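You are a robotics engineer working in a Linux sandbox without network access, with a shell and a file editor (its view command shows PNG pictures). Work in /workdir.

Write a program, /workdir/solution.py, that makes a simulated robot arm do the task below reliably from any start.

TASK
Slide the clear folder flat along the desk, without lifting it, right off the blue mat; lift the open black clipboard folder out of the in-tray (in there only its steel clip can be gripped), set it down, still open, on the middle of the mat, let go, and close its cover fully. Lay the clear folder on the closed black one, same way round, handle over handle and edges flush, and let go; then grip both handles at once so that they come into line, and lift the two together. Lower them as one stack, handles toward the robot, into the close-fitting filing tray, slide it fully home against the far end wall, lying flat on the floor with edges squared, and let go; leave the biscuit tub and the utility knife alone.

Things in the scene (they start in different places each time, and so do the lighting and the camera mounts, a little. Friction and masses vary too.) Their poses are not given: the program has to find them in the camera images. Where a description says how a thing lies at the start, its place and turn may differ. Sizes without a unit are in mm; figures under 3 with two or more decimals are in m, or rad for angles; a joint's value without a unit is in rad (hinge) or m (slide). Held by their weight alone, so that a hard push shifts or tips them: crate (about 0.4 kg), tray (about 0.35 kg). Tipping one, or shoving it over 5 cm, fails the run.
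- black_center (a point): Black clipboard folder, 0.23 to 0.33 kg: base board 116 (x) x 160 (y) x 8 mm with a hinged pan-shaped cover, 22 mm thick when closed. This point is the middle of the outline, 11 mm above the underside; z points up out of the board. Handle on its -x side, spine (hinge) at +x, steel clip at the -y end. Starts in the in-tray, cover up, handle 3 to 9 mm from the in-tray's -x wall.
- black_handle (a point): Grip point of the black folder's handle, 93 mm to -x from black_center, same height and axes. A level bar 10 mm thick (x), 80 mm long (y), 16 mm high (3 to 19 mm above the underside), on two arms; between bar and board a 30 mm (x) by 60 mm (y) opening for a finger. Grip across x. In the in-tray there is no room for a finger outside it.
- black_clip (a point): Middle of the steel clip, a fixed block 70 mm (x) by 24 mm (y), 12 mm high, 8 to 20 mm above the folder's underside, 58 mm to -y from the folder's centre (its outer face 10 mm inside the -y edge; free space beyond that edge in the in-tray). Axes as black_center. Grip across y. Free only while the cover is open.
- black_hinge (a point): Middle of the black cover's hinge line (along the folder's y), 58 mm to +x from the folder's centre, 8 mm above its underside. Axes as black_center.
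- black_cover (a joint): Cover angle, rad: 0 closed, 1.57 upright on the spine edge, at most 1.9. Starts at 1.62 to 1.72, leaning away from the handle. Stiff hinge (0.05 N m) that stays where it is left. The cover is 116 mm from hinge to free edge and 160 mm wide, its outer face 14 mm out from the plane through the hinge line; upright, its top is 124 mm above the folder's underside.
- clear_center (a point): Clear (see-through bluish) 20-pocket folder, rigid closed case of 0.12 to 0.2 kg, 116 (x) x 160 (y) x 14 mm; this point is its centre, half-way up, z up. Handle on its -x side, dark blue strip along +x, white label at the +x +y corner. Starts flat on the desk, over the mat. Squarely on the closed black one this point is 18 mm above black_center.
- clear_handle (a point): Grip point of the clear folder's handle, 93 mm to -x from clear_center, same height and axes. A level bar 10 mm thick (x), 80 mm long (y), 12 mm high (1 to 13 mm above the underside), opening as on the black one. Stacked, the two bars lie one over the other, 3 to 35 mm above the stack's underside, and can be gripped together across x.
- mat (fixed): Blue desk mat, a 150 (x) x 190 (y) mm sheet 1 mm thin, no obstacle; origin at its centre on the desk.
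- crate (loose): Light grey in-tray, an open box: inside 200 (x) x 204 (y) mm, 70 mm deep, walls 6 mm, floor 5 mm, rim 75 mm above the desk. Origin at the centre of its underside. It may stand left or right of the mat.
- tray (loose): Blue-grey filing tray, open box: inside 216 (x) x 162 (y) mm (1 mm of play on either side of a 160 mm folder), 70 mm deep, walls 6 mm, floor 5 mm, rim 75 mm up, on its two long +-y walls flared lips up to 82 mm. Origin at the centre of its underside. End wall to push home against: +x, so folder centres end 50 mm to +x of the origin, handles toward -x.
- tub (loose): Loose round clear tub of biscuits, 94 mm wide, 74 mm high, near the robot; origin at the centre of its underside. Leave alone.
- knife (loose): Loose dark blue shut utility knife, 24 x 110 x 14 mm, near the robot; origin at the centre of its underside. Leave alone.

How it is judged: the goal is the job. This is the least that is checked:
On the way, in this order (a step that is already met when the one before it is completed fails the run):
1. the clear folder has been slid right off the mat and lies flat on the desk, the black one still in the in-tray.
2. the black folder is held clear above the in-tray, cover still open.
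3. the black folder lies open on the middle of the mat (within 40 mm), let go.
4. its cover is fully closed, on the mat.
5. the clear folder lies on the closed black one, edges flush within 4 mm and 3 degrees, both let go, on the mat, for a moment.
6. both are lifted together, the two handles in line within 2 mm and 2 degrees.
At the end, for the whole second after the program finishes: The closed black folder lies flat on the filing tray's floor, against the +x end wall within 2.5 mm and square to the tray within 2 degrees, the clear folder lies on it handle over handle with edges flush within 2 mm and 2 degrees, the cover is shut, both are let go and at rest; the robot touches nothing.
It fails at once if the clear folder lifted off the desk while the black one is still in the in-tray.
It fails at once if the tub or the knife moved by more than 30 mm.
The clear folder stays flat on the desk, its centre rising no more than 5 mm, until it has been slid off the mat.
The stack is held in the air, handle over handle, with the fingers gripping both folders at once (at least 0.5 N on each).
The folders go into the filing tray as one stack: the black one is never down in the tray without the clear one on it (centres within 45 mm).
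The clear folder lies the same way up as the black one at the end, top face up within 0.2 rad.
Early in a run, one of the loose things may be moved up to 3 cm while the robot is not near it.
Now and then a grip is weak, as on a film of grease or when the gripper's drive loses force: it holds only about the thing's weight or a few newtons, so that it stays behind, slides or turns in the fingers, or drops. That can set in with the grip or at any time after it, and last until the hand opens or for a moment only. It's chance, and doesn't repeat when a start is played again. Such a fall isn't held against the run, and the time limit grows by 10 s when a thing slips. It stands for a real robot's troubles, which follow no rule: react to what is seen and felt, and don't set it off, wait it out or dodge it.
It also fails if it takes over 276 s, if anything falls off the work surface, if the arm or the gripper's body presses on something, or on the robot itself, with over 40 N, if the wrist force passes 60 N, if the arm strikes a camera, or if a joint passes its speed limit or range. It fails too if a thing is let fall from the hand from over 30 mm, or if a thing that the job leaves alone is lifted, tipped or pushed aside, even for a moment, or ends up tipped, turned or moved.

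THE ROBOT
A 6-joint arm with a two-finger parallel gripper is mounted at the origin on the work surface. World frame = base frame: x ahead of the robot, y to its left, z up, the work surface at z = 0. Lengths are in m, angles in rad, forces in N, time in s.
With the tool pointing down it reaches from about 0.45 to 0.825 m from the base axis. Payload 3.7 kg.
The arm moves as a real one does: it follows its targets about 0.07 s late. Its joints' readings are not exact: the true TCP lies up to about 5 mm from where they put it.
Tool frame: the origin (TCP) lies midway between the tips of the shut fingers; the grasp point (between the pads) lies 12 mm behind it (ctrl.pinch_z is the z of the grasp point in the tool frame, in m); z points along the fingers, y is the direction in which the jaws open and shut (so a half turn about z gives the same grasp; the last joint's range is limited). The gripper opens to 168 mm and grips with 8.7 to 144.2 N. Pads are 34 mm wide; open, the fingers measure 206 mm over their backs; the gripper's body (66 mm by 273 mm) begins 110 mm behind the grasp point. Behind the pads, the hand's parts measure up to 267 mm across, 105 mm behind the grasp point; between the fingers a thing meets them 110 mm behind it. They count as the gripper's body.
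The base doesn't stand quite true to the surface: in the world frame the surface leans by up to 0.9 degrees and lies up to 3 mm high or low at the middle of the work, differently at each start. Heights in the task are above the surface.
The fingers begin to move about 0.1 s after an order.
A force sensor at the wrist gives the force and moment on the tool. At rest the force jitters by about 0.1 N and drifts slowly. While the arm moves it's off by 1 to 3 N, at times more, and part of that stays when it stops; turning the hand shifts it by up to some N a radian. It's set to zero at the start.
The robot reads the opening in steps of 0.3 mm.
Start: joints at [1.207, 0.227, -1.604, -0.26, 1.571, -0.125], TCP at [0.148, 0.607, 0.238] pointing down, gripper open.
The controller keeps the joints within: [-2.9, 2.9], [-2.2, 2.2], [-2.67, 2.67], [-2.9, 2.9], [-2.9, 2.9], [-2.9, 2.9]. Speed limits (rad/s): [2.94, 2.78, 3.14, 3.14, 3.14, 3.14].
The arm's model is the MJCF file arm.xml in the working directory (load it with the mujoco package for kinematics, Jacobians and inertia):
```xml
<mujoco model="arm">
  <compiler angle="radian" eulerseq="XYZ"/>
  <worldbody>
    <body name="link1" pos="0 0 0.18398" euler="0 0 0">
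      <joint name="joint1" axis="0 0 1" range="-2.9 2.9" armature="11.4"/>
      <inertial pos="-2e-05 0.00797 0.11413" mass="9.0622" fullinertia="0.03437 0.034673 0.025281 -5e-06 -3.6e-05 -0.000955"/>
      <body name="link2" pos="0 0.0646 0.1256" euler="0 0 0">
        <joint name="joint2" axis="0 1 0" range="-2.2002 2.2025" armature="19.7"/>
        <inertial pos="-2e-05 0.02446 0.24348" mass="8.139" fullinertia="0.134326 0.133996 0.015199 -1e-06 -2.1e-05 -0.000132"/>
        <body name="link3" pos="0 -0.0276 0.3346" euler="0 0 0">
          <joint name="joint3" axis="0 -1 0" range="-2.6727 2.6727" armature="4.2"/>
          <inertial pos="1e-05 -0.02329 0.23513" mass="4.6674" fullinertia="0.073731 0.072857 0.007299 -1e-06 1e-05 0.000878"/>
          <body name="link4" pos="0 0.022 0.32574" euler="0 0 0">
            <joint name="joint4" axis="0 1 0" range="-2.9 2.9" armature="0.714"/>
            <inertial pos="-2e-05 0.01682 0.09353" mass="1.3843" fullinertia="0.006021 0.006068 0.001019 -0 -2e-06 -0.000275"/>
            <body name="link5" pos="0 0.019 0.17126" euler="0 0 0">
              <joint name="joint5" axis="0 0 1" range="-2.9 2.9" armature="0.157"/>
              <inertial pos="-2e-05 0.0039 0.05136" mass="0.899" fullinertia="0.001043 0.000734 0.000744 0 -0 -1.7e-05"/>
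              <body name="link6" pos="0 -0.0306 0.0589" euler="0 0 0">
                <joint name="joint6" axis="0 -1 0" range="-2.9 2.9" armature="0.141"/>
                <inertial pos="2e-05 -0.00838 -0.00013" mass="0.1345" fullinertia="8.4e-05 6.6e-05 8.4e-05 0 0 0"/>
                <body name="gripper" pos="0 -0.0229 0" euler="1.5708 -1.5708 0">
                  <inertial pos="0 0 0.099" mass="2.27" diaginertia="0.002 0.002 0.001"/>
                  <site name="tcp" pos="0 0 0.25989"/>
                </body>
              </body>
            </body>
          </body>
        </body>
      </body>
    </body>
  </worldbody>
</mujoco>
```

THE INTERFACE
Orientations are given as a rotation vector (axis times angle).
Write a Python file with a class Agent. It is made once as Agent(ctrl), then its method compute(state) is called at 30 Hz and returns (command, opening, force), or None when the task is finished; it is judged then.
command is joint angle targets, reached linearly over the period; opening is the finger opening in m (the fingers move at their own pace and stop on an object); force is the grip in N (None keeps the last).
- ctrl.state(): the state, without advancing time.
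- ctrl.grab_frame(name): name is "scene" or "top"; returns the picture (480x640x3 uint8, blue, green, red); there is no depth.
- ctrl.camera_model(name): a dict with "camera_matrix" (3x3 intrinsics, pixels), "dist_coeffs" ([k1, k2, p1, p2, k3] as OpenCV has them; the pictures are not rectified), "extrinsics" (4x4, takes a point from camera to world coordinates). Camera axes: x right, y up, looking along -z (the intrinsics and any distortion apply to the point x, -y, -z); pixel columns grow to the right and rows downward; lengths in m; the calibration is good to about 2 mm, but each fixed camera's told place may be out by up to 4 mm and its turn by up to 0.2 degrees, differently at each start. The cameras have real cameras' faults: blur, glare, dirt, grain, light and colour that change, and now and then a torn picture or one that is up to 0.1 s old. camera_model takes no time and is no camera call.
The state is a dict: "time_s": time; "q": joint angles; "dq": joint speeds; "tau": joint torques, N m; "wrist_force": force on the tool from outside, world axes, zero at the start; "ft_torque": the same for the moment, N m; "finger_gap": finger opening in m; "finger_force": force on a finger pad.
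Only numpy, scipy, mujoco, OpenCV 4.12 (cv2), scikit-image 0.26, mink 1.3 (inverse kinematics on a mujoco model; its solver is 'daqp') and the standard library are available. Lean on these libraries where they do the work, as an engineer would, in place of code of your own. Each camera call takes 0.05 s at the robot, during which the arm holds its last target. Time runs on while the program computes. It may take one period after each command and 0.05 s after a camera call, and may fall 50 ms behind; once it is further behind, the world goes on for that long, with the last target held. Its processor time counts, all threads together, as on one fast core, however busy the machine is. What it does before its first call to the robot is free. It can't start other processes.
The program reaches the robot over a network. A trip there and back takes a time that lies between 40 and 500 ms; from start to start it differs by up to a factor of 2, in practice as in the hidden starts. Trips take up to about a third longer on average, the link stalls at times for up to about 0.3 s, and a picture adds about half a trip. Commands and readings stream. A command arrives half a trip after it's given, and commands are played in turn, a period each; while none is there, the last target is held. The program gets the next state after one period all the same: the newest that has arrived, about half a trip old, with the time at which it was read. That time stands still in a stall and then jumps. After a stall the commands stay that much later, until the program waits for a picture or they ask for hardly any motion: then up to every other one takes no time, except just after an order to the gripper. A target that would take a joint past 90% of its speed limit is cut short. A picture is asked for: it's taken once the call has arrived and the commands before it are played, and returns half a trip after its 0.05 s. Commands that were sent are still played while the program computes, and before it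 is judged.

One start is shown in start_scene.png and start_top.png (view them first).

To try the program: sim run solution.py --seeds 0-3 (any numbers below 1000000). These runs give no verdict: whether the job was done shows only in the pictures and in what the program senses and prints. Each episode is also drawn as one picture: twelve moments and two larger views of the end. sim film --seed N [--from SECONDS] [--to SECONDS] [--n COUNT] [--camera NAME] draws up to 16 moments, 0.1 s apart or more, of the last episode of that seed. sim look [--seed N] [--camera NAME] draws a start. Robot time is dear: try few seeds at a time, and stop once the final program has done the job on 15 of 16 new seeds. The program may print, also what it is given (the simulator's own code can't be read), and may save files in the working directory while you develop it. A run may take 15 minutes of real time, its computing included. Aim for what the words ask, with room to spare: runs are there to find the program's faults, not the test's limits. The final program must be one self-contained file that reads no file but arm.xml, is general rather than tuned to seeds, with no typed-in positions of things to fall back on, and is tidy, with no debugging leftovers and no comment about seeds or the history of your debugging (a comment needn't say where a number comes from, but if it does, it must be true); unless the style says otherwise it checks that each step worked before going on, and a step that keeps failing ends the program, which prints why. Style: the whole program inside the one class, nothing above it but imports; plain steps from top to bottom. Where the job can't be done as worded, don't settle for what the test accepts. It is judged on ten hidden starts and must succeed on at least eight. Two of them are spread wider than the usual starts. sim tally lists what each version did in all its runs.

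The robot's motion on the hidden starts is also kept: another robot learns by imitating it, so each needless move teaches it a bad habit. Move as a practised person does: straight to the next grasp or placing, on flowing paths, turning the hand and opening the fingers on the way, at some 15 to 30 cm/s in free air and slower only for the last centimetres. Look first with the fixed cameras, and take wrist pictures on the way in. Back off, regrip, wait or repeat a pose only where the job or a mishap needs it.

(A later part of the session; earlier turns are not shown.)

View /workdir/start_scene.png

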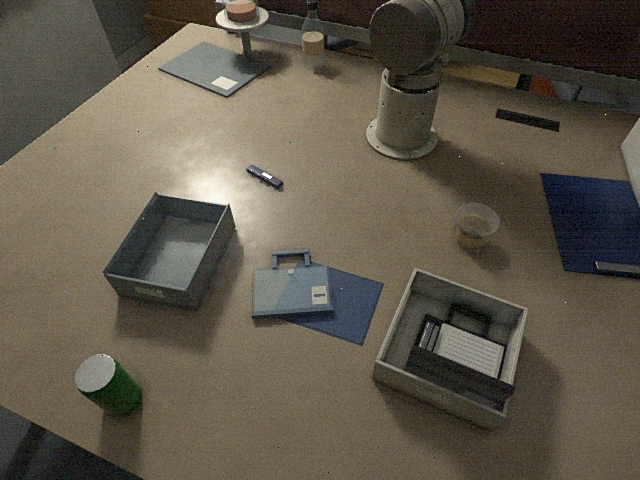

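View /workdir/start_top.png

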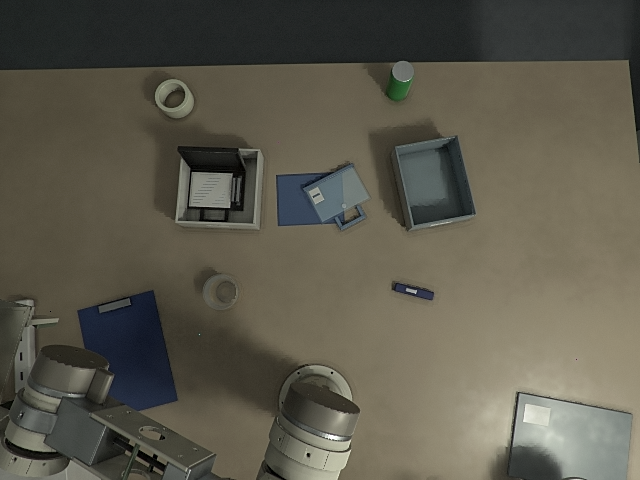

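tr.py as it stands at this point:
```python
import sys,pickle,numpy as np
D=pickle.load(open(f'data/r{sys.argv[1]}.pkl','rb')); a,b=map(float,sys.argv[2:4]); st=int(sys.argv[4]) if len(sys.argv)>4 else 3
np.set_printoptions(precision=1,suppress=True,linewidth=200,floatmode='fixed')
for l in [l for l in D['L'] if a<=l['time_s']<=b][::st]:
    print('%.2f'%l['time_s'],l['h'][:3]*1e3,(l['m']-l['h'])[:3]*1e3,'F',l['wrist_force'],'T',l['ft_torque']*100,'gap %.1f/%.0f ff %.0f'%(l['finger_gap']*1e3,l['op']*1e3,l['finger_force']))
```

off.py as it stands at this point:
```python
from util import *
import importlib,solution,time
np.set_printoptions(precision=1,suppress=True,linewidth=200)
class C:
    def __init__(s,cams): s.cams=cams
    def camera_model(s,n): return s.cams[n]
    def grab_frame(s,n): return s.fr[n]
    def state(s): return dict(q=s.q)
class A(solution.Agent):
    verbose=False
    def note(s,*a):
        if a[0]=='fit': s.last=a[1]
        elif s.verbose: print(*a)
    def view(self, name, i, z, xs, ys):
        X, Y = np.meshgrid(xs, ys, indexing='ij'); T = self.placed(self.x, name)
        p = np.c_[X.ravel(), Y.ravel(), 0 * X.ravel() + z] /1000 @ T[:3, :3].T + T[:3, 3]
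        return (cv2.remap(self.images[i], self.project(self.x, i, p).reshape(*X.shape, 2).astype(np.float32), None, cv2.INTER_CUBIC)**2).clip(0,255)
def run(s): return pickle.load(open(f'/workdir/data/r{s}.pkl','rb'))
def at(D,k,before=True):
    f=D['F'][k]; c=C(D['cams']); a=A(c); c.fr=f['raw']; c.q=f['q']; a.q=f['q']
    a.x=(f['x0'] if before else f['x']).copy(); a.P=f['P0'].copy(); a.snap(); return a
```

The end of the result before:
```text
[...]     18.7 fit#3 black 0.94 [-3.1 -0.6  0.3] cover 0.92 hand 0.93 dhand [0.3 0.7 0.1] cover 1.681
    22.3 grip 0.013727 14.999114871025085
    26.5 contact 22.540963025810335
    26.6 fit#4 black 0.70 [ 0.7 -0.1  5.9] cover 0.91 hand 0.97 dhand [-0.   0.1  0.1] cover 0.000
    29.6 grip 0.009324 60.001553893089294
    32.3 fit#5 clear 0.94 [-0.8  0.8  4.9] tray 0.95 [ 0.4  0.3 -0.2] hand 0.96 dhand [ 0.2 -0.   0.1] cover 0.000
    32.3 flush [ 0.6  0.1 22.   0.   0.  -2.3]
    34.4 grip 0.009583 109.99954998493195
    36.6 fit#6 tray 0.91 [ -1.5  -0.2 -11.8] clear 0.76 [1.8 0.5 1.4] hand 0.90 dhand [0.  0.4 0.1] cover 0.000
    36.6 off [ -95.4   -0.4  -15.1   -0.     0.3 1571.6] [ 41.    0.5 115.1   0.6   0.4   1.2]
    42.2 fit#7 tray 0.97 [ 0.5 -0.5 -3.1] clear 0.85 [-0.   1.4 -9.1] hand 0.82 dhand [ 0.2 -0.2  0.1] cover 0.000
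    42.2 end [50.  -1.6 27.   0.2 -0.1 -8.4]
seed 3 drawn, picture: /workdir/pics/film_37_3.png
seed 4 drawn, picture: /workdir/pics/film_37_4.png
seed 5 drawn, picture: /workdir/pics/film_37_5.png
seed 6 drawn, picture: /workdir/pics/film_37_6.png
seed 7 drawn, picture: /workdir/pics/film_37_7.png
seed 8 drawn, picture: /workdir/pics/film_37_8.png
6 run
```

```bash
cd /workdir; for s in 3 4 7 5; do echo seed $s; python tr.py $s 14.3 15.9 2; done; python - <<'E'
from off import *
out=[]
for s in (3,4,7):
    D=run(s); out.append(np.hstack([D['F'][3]['raw'][c] for c in ('top','scene')])[80:])
cv2.imwrite('z.png',np.vstack(out))
E
```

View /workdir/z.png

```text
seed 3
14.31 [ 553.6 -315.2   16.0] [0.1 0.0 1.4] F [ 0.3 -0.7 -0.6] T [-0.4  3.6 -0.5] gap 47.9/48 ff 0
14.38 [ 553.6 -315.2   16.0] [0.0 0.0 0.5] F [ 0.1 -0.9 -0.3] T [ 0.1  3.6 -0.9] gap 47.9/0 ff 0
14.44 [ 553.6 -315.2   16.0] [0.0 0.0 0.2] F [ 0.2 -0.9 -0.3] T [-0.2  2.7 -0.5] gap 47.9/0 ff 0
14.51 [ 553.6 -315.2   16.0] [ 0.1 -0.0  0.2] F [ 0.1 -0.8 -0.2] T [ 0.6  3.7 -0.8] gap 47.9/0 ff 0
14.58 [ 553.6 -315.2   16.0] [ 0.1 -0.1  0.3] F [ 0.1 -1.0 -0.1] T [-0.2  2.7 -1.1] gap 47.9/0 ff 0
14.64 [ 553.6 -315.2   16.0] [ 0.1 -0.1  0.3] F [ 0.1 -1.1 -0.1] T [-0.4  3.0 -0.4] gap 47.9/0 ff 0
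14.72 [ 553.6 -315.2   16.0] [ 0.1 -0.1  0.3] F [ 0.1 -0.9 -0.2] T [-1.0  2.8 -1.3] gap 41.7/0 ff 0
14.78 [ 553.6 -315.2   16.0] [ 0.1 -0.1  0.3] F [ 0.2 -1.0 -0.2] T [-0.4  2.2 -0.7] gap 33.7/0 ff 0
14.85 [ 553.6 -315.2   16.0] [ 0.1 -0.1  0.3] F [ 2.4 -1.2 -1.1] T [ -3.8 -69.5 -32.1] gap 23.6/0 ff 80
14.91 [ 553.6 -315.2   16.1] [ 0.2 -0.1  0.2] F [-0.5 -0.3  2.4] T [17.7 18.4 -0.2] gap 23.6/0 ff 80
14.98 [ 553.6 -315.2   16.6] [ 0.2 -0.1 -0.3] F [-0.6 -0.3  2.9] T [18.3 21.9 -0.2] gap 23.6/0 ff 80
15.04 [ 553.6 -315.2   18.9] [ 0.2 -0.1 -2.6] F [-0.8 -0.3  3.6] T [21.1 25.1  0.5] gap 23.6/0 ff 80
15.11 [ 553.6 -315.2   23.9] [ 0.2 -0.1 -7.6] F [-0.0 -0.9  2.3] T [-0.9  3.8  2.2] gap 23.6/0 ff 72
15.18 [ 553.6 -315.2   32.2] [  0.2  -0.0 -15.9] F [-0.7 -0.4  4.0] T [16.6 19.3  2.3] gap 23.6/0 ff 68
15.25 [ 553.6 -315.2   43.3] [ -0.0   0.1 -27.0] F [ 0.7 -1.4 -0.1] T [-12.9 -18.3  -3.1] gap 23.6/0 ff 68
15.30 [ 553.6 -315.2   56.1] [ -0.8   0.7 -39.5] F [ 0.2 -1.4 -3.6] T [-7.9 -2.4 -2.6] gap 23.6/0 ff 68
15.37 [ 553.6 -315.2   69.4] [ -1.9   1.5 -49.9] F [ 0.7 -0.6 -4.9] T [-14.6   3.1  -1.2] gap 23.6/0 ff 68
15.44 [ 553.6 -315.2   82.7] [ -2.7   2.0 -55.0] F [-0.6 -1.0 -4.8] T [-9.3  7.1 -1.1] gap 23.6/0 ff 68
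15.52 [ 553.6 -315.0   89.2] [ -2.3   1.3 -48.0] F [ 0.8 -1.6 -1.1] T [-2.5 -4.5 -1.9] gap 16.8/0 ff 0
15.58 [ 553.6 -315.0   89.2] [ -1.3   0.7 -33.4] F [-0.2 -0.7 -1.0] T [-5.0  2.2 -1.4] gap 4.1/0 ff 0
15.64 [ 553.6 -315.0   89.2] [ -0.7   0.3 -20.4] F [ 1.3 -0.8  0.7] T [-1.4 -0.2 -0.5] gap 1.3/0 ff 0
15.72 [ 553.6 -315.0   89.2] [-0.1 -0.1 -4.3] F [-0.2 -0.5  0.7] T [ 9.0 16.4 -0.7] gap 0.5/0 ff 0
15.78 [ 553.6 -315.0   89.2] [ 2.3 -1.8  6.3] F [ 1.0 -1.5  6.0] T [-6.2 -5.8 -1.1] gap 0.5/0 ff 0
15.85 [ 553.6 -315.0   89.2] [ 2.5 -1.9  6.6] F [ 0.0 -1.0  0.9] T [ 1.0  1.4 -1.0] gap 0.5/0 ff 0
seed 4
14.30 [550.8 255.4  16.0] [ 0.2 -0.0  0.3] F [0.5 2.4 0.1] T [ 8.1 -3.2 -2.1] gap 46.1/0 ff 0
14.36 [550.8 255.4  16.0] [ 0.2 -0.0  0.3] F [0.5 2.4 0.2] T [ 8.6 -3.0 -1.7] gap 39.6/0 ff 0
14.43 [550.8 255.4  16.0] [ 0.2 -0.0  0.3] F [0.4 2.4 0.3] T [ 8.1 -2.4 -2.7] gap 29.8/0 ff 0
14.50 [550.8 255.4  16.0] [ 0.2 -0.2  0.3] F [0.3 2.4 2.2] T [16.5  6.0  1.5] gap 23.6/0 ff 80
14.56 [550.8 255.4  16.0] [ 0.2 -0.1  0.2] F [-0.4  2.2  3.0] T [-2.8 25.3  2.1] gap 23.6/0 ff 80
14.63 [550.8 255.4  16.6] [ 0.2 -0.1 -0.3] F [-0.8  2.1  3.7] T [-6.8 32.9  1.7] gap 23.6/0 ff 80
14.69 [550.8 255.4  18.8] [ 0.2 -0.1 -2.6] F [0.3 2.6 2.4] T [ 9.7 -1.2 -4.1] gap 23.8/0 ff 26
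14.76 [550.8 255.4  23.9] [ 0.2 -0.1 -7.7] F [0.9 3.1 1.6] T [ 26.9 -13.4  -4.5] gap 23.8/0 ff 14
14.83 [550.8 255.4  32.2] [  0.2  -0.2 -16.0] F [1.1 3.2 1.3] T [ 26.0 -18.7  -5.0] gap 23.8/0 ff 14
14.89 [550.8 255.4  43.3] [ -0.3  -0.3 -27.1] F [ 1.4  2.7 -2.0] T [ 11.4 -19.2  -4.8] gap 23.8/0 ff 14
14.97 [550.8 255.4  56.0] [ -2.0  -0.8 -38.2] F [ 0.4  3.0 -3.4] T [ 14.5 -11.4  -3.4] gap 23.8/0 ff 14
15.03 [550.8 255.4  69.3] [ -3.1  -1.2 -46.0] F [ 0.2  2.6 -4.0] T [13.0 -1.7 -2.0] gap 23.6/0 ff 13
15.10 [550.8 255.4  69.3] [ -2.9  -1.1 -35.9] F [ 0.2  2.9 -2.1] T [ 8.3 -5.1 -2.5] gap 7.3/0 ff 0
15.17 [550.8 255.4  69.3] [ -2.1  -0.8 -22.7] F [ 0.5  2.1 -1.5] T [10.2 -5.1 -1.9] gap 1.8/0 ff 0
15.23 [550.8 255.4  69.3] [-1.2 -0.4 -8.0] F [ 0.0  1.3 -0.2] T [ 2.1  9.0 -1.6] gap 0.5/0 ff 0
15.30 [550.8 255.4  69.3] [2.2 0.7 4.7] F [1.7 3.3 6.6] T [ 11.7 -11.0  -2.5] gap 0.5/0 ff 0
15.37 [550.8 255.4  69.3] [3.4 1.0 7.1] F [1.1 2.0 2.7] T [ 6.9 -4.2 -1.8] gap 0.5/0 ff 0
15.43 [550.8 255.4  69.3] [1.8 0.5 3.6] F [0.5 2.5 0.3] T [ 8.1 -2.2 -2.2] gap 0.5/0 ff 0
15.50 [550.8 255.4  69.3] [ 0.0 -0.1 -0.1] F [ 0.1  2.6 -1.1] T [ 7.4 -0.3 -2.5] gap 0.5/0 ff 0
15.55 [550.8 255.4  69.3] [-0.7 -0.3 -1.6] F [ 0.2  2.2 -1.0] T [ 7.2  0.2 -2.1] gap 0.5/0 ff 0
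15.63 [550.8 255.4  69.3] [-0.9 -0.4 -2.1] F [0.5 2.5 0.4] T [ 9.3 -4.1 -1.9] gap 0.5/0 ff 0
15.70 [550.8 255.4  69.3] [-0.9 -0.3 -2.1] F [0.5 2.6 0.2] T [ 8.7 -4.3 -2.0] gap 0.5/0 ff 0
15.76 [550.8 255.4  69.3] [-0.9 -0.3 -2.1] F [0.6 2.6 0.3] T [ 9.1 -3.9 -2.3] gap 0.5/0 ff 0
15.83 [550.8 255.4  69.3] [-0.9 -0.4 -2.1] F [0.4 2.5 0.2] T [ 8.6 -3.9 -2.7] gap 0.5/0 ff 0
15.90 [550.8 255.4  69.3] [-0.9 -0.3 -2.1] F [0.5 2.5 0.2] T [ 8.4 -4.0 -2.4] gap 0.5/0 ff 0
seed 7
14.31 [ 469.7 -289.6   16.0] [ 0.0 -0.3  0.3] F [-0.4 -1.7 -0.1] T [-5.6  1.1 -1.6] gap 47.4/0 ff 0
14.38 [ 469.7 -289.6   16.0] [ 0.0 -0.3  0.3] F [-0.3 -1.9 -0.2] T [-5.6  1.4 -1.8] gap 40.7/0 ff 0
14.44 [ 469.7 -289.6   16.0] [ 0.0 -0.3  0.3] F [-0.4 -1.9 -0.1] T [-5.5  0.9 -1.8] gap 31.1/0 ff 0
14.51 [ 469.7 -289.6   16.0] [ 0.1 -0.2  0.3] F [-1.0 -2.7  0.8] T [-23.4  15.1  -5.1] gap 23.6/0 ff 80
14.57 [ 469.7 -289.6   16.0] [ 0.1 -0.2  0.2] F [-1.4 -1.4  2.7] T [ 5.8 24.6 -1.1] gap 23.6/0 ff 80
14.64 [ 469.7 -289.6   16.6] [ 0.1 -0.2 -0.4] F [-1.5 -2.0  2.9] T [-8.2 30.7 -1.2] gap 23.6/0 ff 80
14.71 [ 469.7 -289.6   18.8] [ 0.1 -0.2 -2.6] F [-1.2 -2.2  3.0] T [-4.9 19.6  3.6] gap 23.6/0 ff 80
14.76 [ 469.7 -289.6   23.8] [ 0.1 -0.2 -7.6] F [-1.2 -2.4  3.7] T [-19.8  25.2   2.4] gap 23.6/0 ff 80
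14.84 [ 469.7 -289.6   32.1] [  0.1  -0.2 -15.9] F [-1.0 -2.7  3.2] T [-24.3  17.4   1.4] gap 23.6/0 ff 80
14.91 [ 469.7 -289.6   43.2] [ -0.2   0.2 -27.0] F [ 0.5 -2.3  0.4] T [-21.3 -19.1  -3.7] gap 23.6/0 ff 80
14.97 [ 469.7 -289.6   56.0] [ -1.5   1.3 -38.9] F [-0.4 -2.2 -3.9] T [-15.6  -0.1  -2.9] gap 23.6/0 ff 80
15.03 [ 469.7 -289.6   69.3] [ -2.6   2.2 -48.7] F [-1.0 -1.3 -5.2] T [-17.4   8.8  -1.3] gap 23.6/0 ff 80
15.11 [ 469.7 -289.6   82.6] [ -2.9   2.6 -52.6] F [-0.4 -1.4 -3.9] T [-14.8   6.4  -2.1] gap 23.3/0 ff 80
15.18 [ 469.7 -289.4   89.2] [ -2.4   1.9 -46.6] F [-1.0 -1.5 -2.1] T [-19.0  23.0  -1.2] gap 15.3/0 ff 0
15.22 [ 469.7 -289.4   89.2] [ -1.7   1.6 -37.6] F [ 0.9 -1.1 -0.4] T [-2.1 -3.9 -1.4] gap 6.5/0 ff 0
15.31 [ 469.7 -289.4   89.2] [ -0.6   0.9 -17.2] F [ 0.4 -2.2  1.1] T [-8.2 -0.0 -2.1] gap 1.0/0 ff 0
15.37 [ 469.7 -289.4   89.2] [-0.0  0.6 -4.8] F [-0.5 -1.0  1.2] T [ 7.0 15.7 -1.7] gap 0.5/0 ff 0
15.44 [ 469.7 -289.4   89.2] [ 2.9 -1.7  6.7] F [ 0.6 -1.8  6.6] T [-13.5  -9.8  -1.7] gap 0.5/0 ff 0
15.51 [ 469.7 -289.4   89.2] [ 2.6 -1.5  6.0] F [-0.5 -1.5  1.7] T [-6.0  0.6 -1.1] gap 0.5/0 ff 0
15.57 [ 469.7 -289.4   89.2] [ 1.0 -0.2  1.9] F [-1.1 -2.0 -0.8] T [-3.5  3.6 -1.0] gap 0.5/0 ff 0
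15.64 [ 469.7 -289.4   89.2] [-0.2  0.8 -1.3] F [-0.7 -1.9 -1.2] T [-2.7  3.8 -2.2] gap 0.5/0 ff 0
15.71 [ 469.7 -289.4   89.2] [-0.7  1.1 -2.3] F [-0.2 -1.5 -0.8] T [-4.3  1.3 -1.7] gap 0.5/0 ff 0
15.78 [ 469.7 -289.4   89.2] [-0.7  1.0 -2.4] F [-0.3 -1.6 -0.2] T [-5.2  1.6 -1.1] gap 0.5/0 ff 0
15.84 [ 469.7 -289.4   89.2] [-0.8  0.9 -2.4] F [-0.5 -1.6  0.0] T [-5.9  1.1 -1.4] gap 0.5/0 ff 0
seed 5
14.32 [ 485.4 -316.3   16.0] [-0.0 -0.0  0.5] F [ 1.9 -0.9 -0.2] T [ -6.6 -11.6  -4.7] gap 47.9/0 ff 0
14.38 [ 485.4 -316.3   16.0] [ 0.0 -0.0  0.3] F [ 2.0 -0.9 -0.2] T [ -7.3 -12.5  -4.7] gap 47.9/0 ff 0
14.45 [ 485.4 -316.3   16.0] [ 0.1 -0.1  0.3] F [ 1.8 -0.8  0.0] T [ -7.5 -11.4  -4.2] gap 47.9/0 ff 0
14.52 [ 485.4 -316.3   16.0] [ 0.1 -0.1  0.3] F [ 1.8 -0.8  0.0] T [ -7.5 -12.8  -5.0] gap 47.9/0 ff 0
14.57 [ 485.4 -316.3   16.0] [ 0.1 -0.1  0.3] F [ 1.8 -0.9  0.0] T [ -6.3 -11.8  -4.8] gap 47.9/0 ff 0
14.64 [ 485.4 -316.3   16.0] [ 0.1 -0.1  0.3] F [ 1.9 -1.0 -0.1] T [ -7.6 -12.8  -5.3] gap 42.7/0 ff 0
14.71 [ 485.4 -316.3   16.0] [ 0.1 -0.1  0.3] F [ 1.9 -0.8  0.0] T [ -8.0 -12.7  -4.9] gap 33.7/0 ff 0
14.78 [ 485.4 -316.3   16.0] [ 0.2 -0.1  0.3] F [ 6.1  1.6 -1.8] T [   9.9 -132.1  -68.2] gap 23.6/0 ff 43
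14.83 [ 485.4 -316.3   16.0] [ 0.2 -0.1  0.3] F [ 1.1 -0.3  2.9] T [ 6.2  8.4 -1.1] gap 23.6/0 ff 80
14.92 [ 485.4 -316.3   16.2] [ 0.2 -0.1  0.1] F [ 0.9 -0.1  3.8] T [10.7 15.7 -1.2] gap 23.6/0 ff 80
14.97 [ 485.4 -316.3   17.4] [ 0.2 -0.1 -1.1] F [0.8 0.0 4.5] T [13.9 18.1 -1.0] gap 23.6/0 ff 80
15.05 [ 485.4 -316.3   20.9] [ 0.2 -0.1 -4.7] F [ 0.6 -0.0  5.4] T [17.1 20.7 -1.0] gap 23.6/0 ff 80
15.11 [ 485.4 -316.3   27.6] [  0.2  -0.1 -11.3] F [ 0.7 -0.1  5.5] T [13.5 17.7 -1.2] gap 23.6/0 ff 80
15.18 [ 485.4 -316.3   37.4] [  0.2  -0.1 -21.1] F [ 2.5 -1.4  2.4] T [-25.3 -27.9  -2.6] gap 23.6/0 ff 80
15.25 [ 485.4 -316.3   49.5] [ -0.5   0.5 -33.1] F [ 1.9 -2.1 -2.8] T [-49.2 -25.2 -12.6] gap 23.6/0 ff 80
15.26 [ 485.4 -316.3   62.6] [ -0.7   0.7 -46.2] F [ 1.6 -1.7 -3.7] T [-43.2 -14.2 -10.0] gap 23.6/0 ff 80
15.38 [ 485.4 -316.3   76.0] [ -2.7   2.5 -52.0] F [ 1.7 -1.0 -6.5] T [-41.3  -3.8  -3.7] gap 23.6/0 ff 80
15.45 [ 485.4 -316.1   89.2] [ -1.5   1.4 -55.1] F [ 0.8 -0.2 -1.5] T [-9.5  7.5 -3.1] gap 23.6/0 ff 80
15.51 [ 485.8 -314.8  101.5] [  0.8  -2.2 -60.3] F [ 4.3 -3.1  0.8] T [-58.1 -51.3  -8.9] gap 23.6/0 ff 80
15.57 [ 487.0 -310.7  111.6] [ -2.5  -4.5 -66.8] F [ 1.2 -0.5 -7.8] T [-22.8  -5.3  -4.4] gap 23.6/0 ff 80
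15.65 [ 489.4 -302.5  118.5] [ -6.6 -11.1 -62.8] F [ 1.0 -1.3 -6.3] T [-30.4   5.2  -3.9] gap 23.6/0 ff 80
15.72 [ 493.1 -290.0  122.1] [ -9.1 -24.4 -50.9] F [ 2.1 -0.8 -3.9] T [-26.7 -12.0  -5.3] gap 23.6/0 ff 80
15.78 [ 497.7 -274.3  123.2] [-12.5 -41.0 -36.2] F [ 2.5 -1.4 -2.2] T [-27.0 -15.6  -5.4] gap 23.6/0 ff 80
15.85 [ 502.8 -256.8  122.9] [-16.9 -58.3 -22.0] F [ 2.3 -3.1 -1.7] T [-40.3  -5.9  -4.3] gap 23.6/0 ff 80
```

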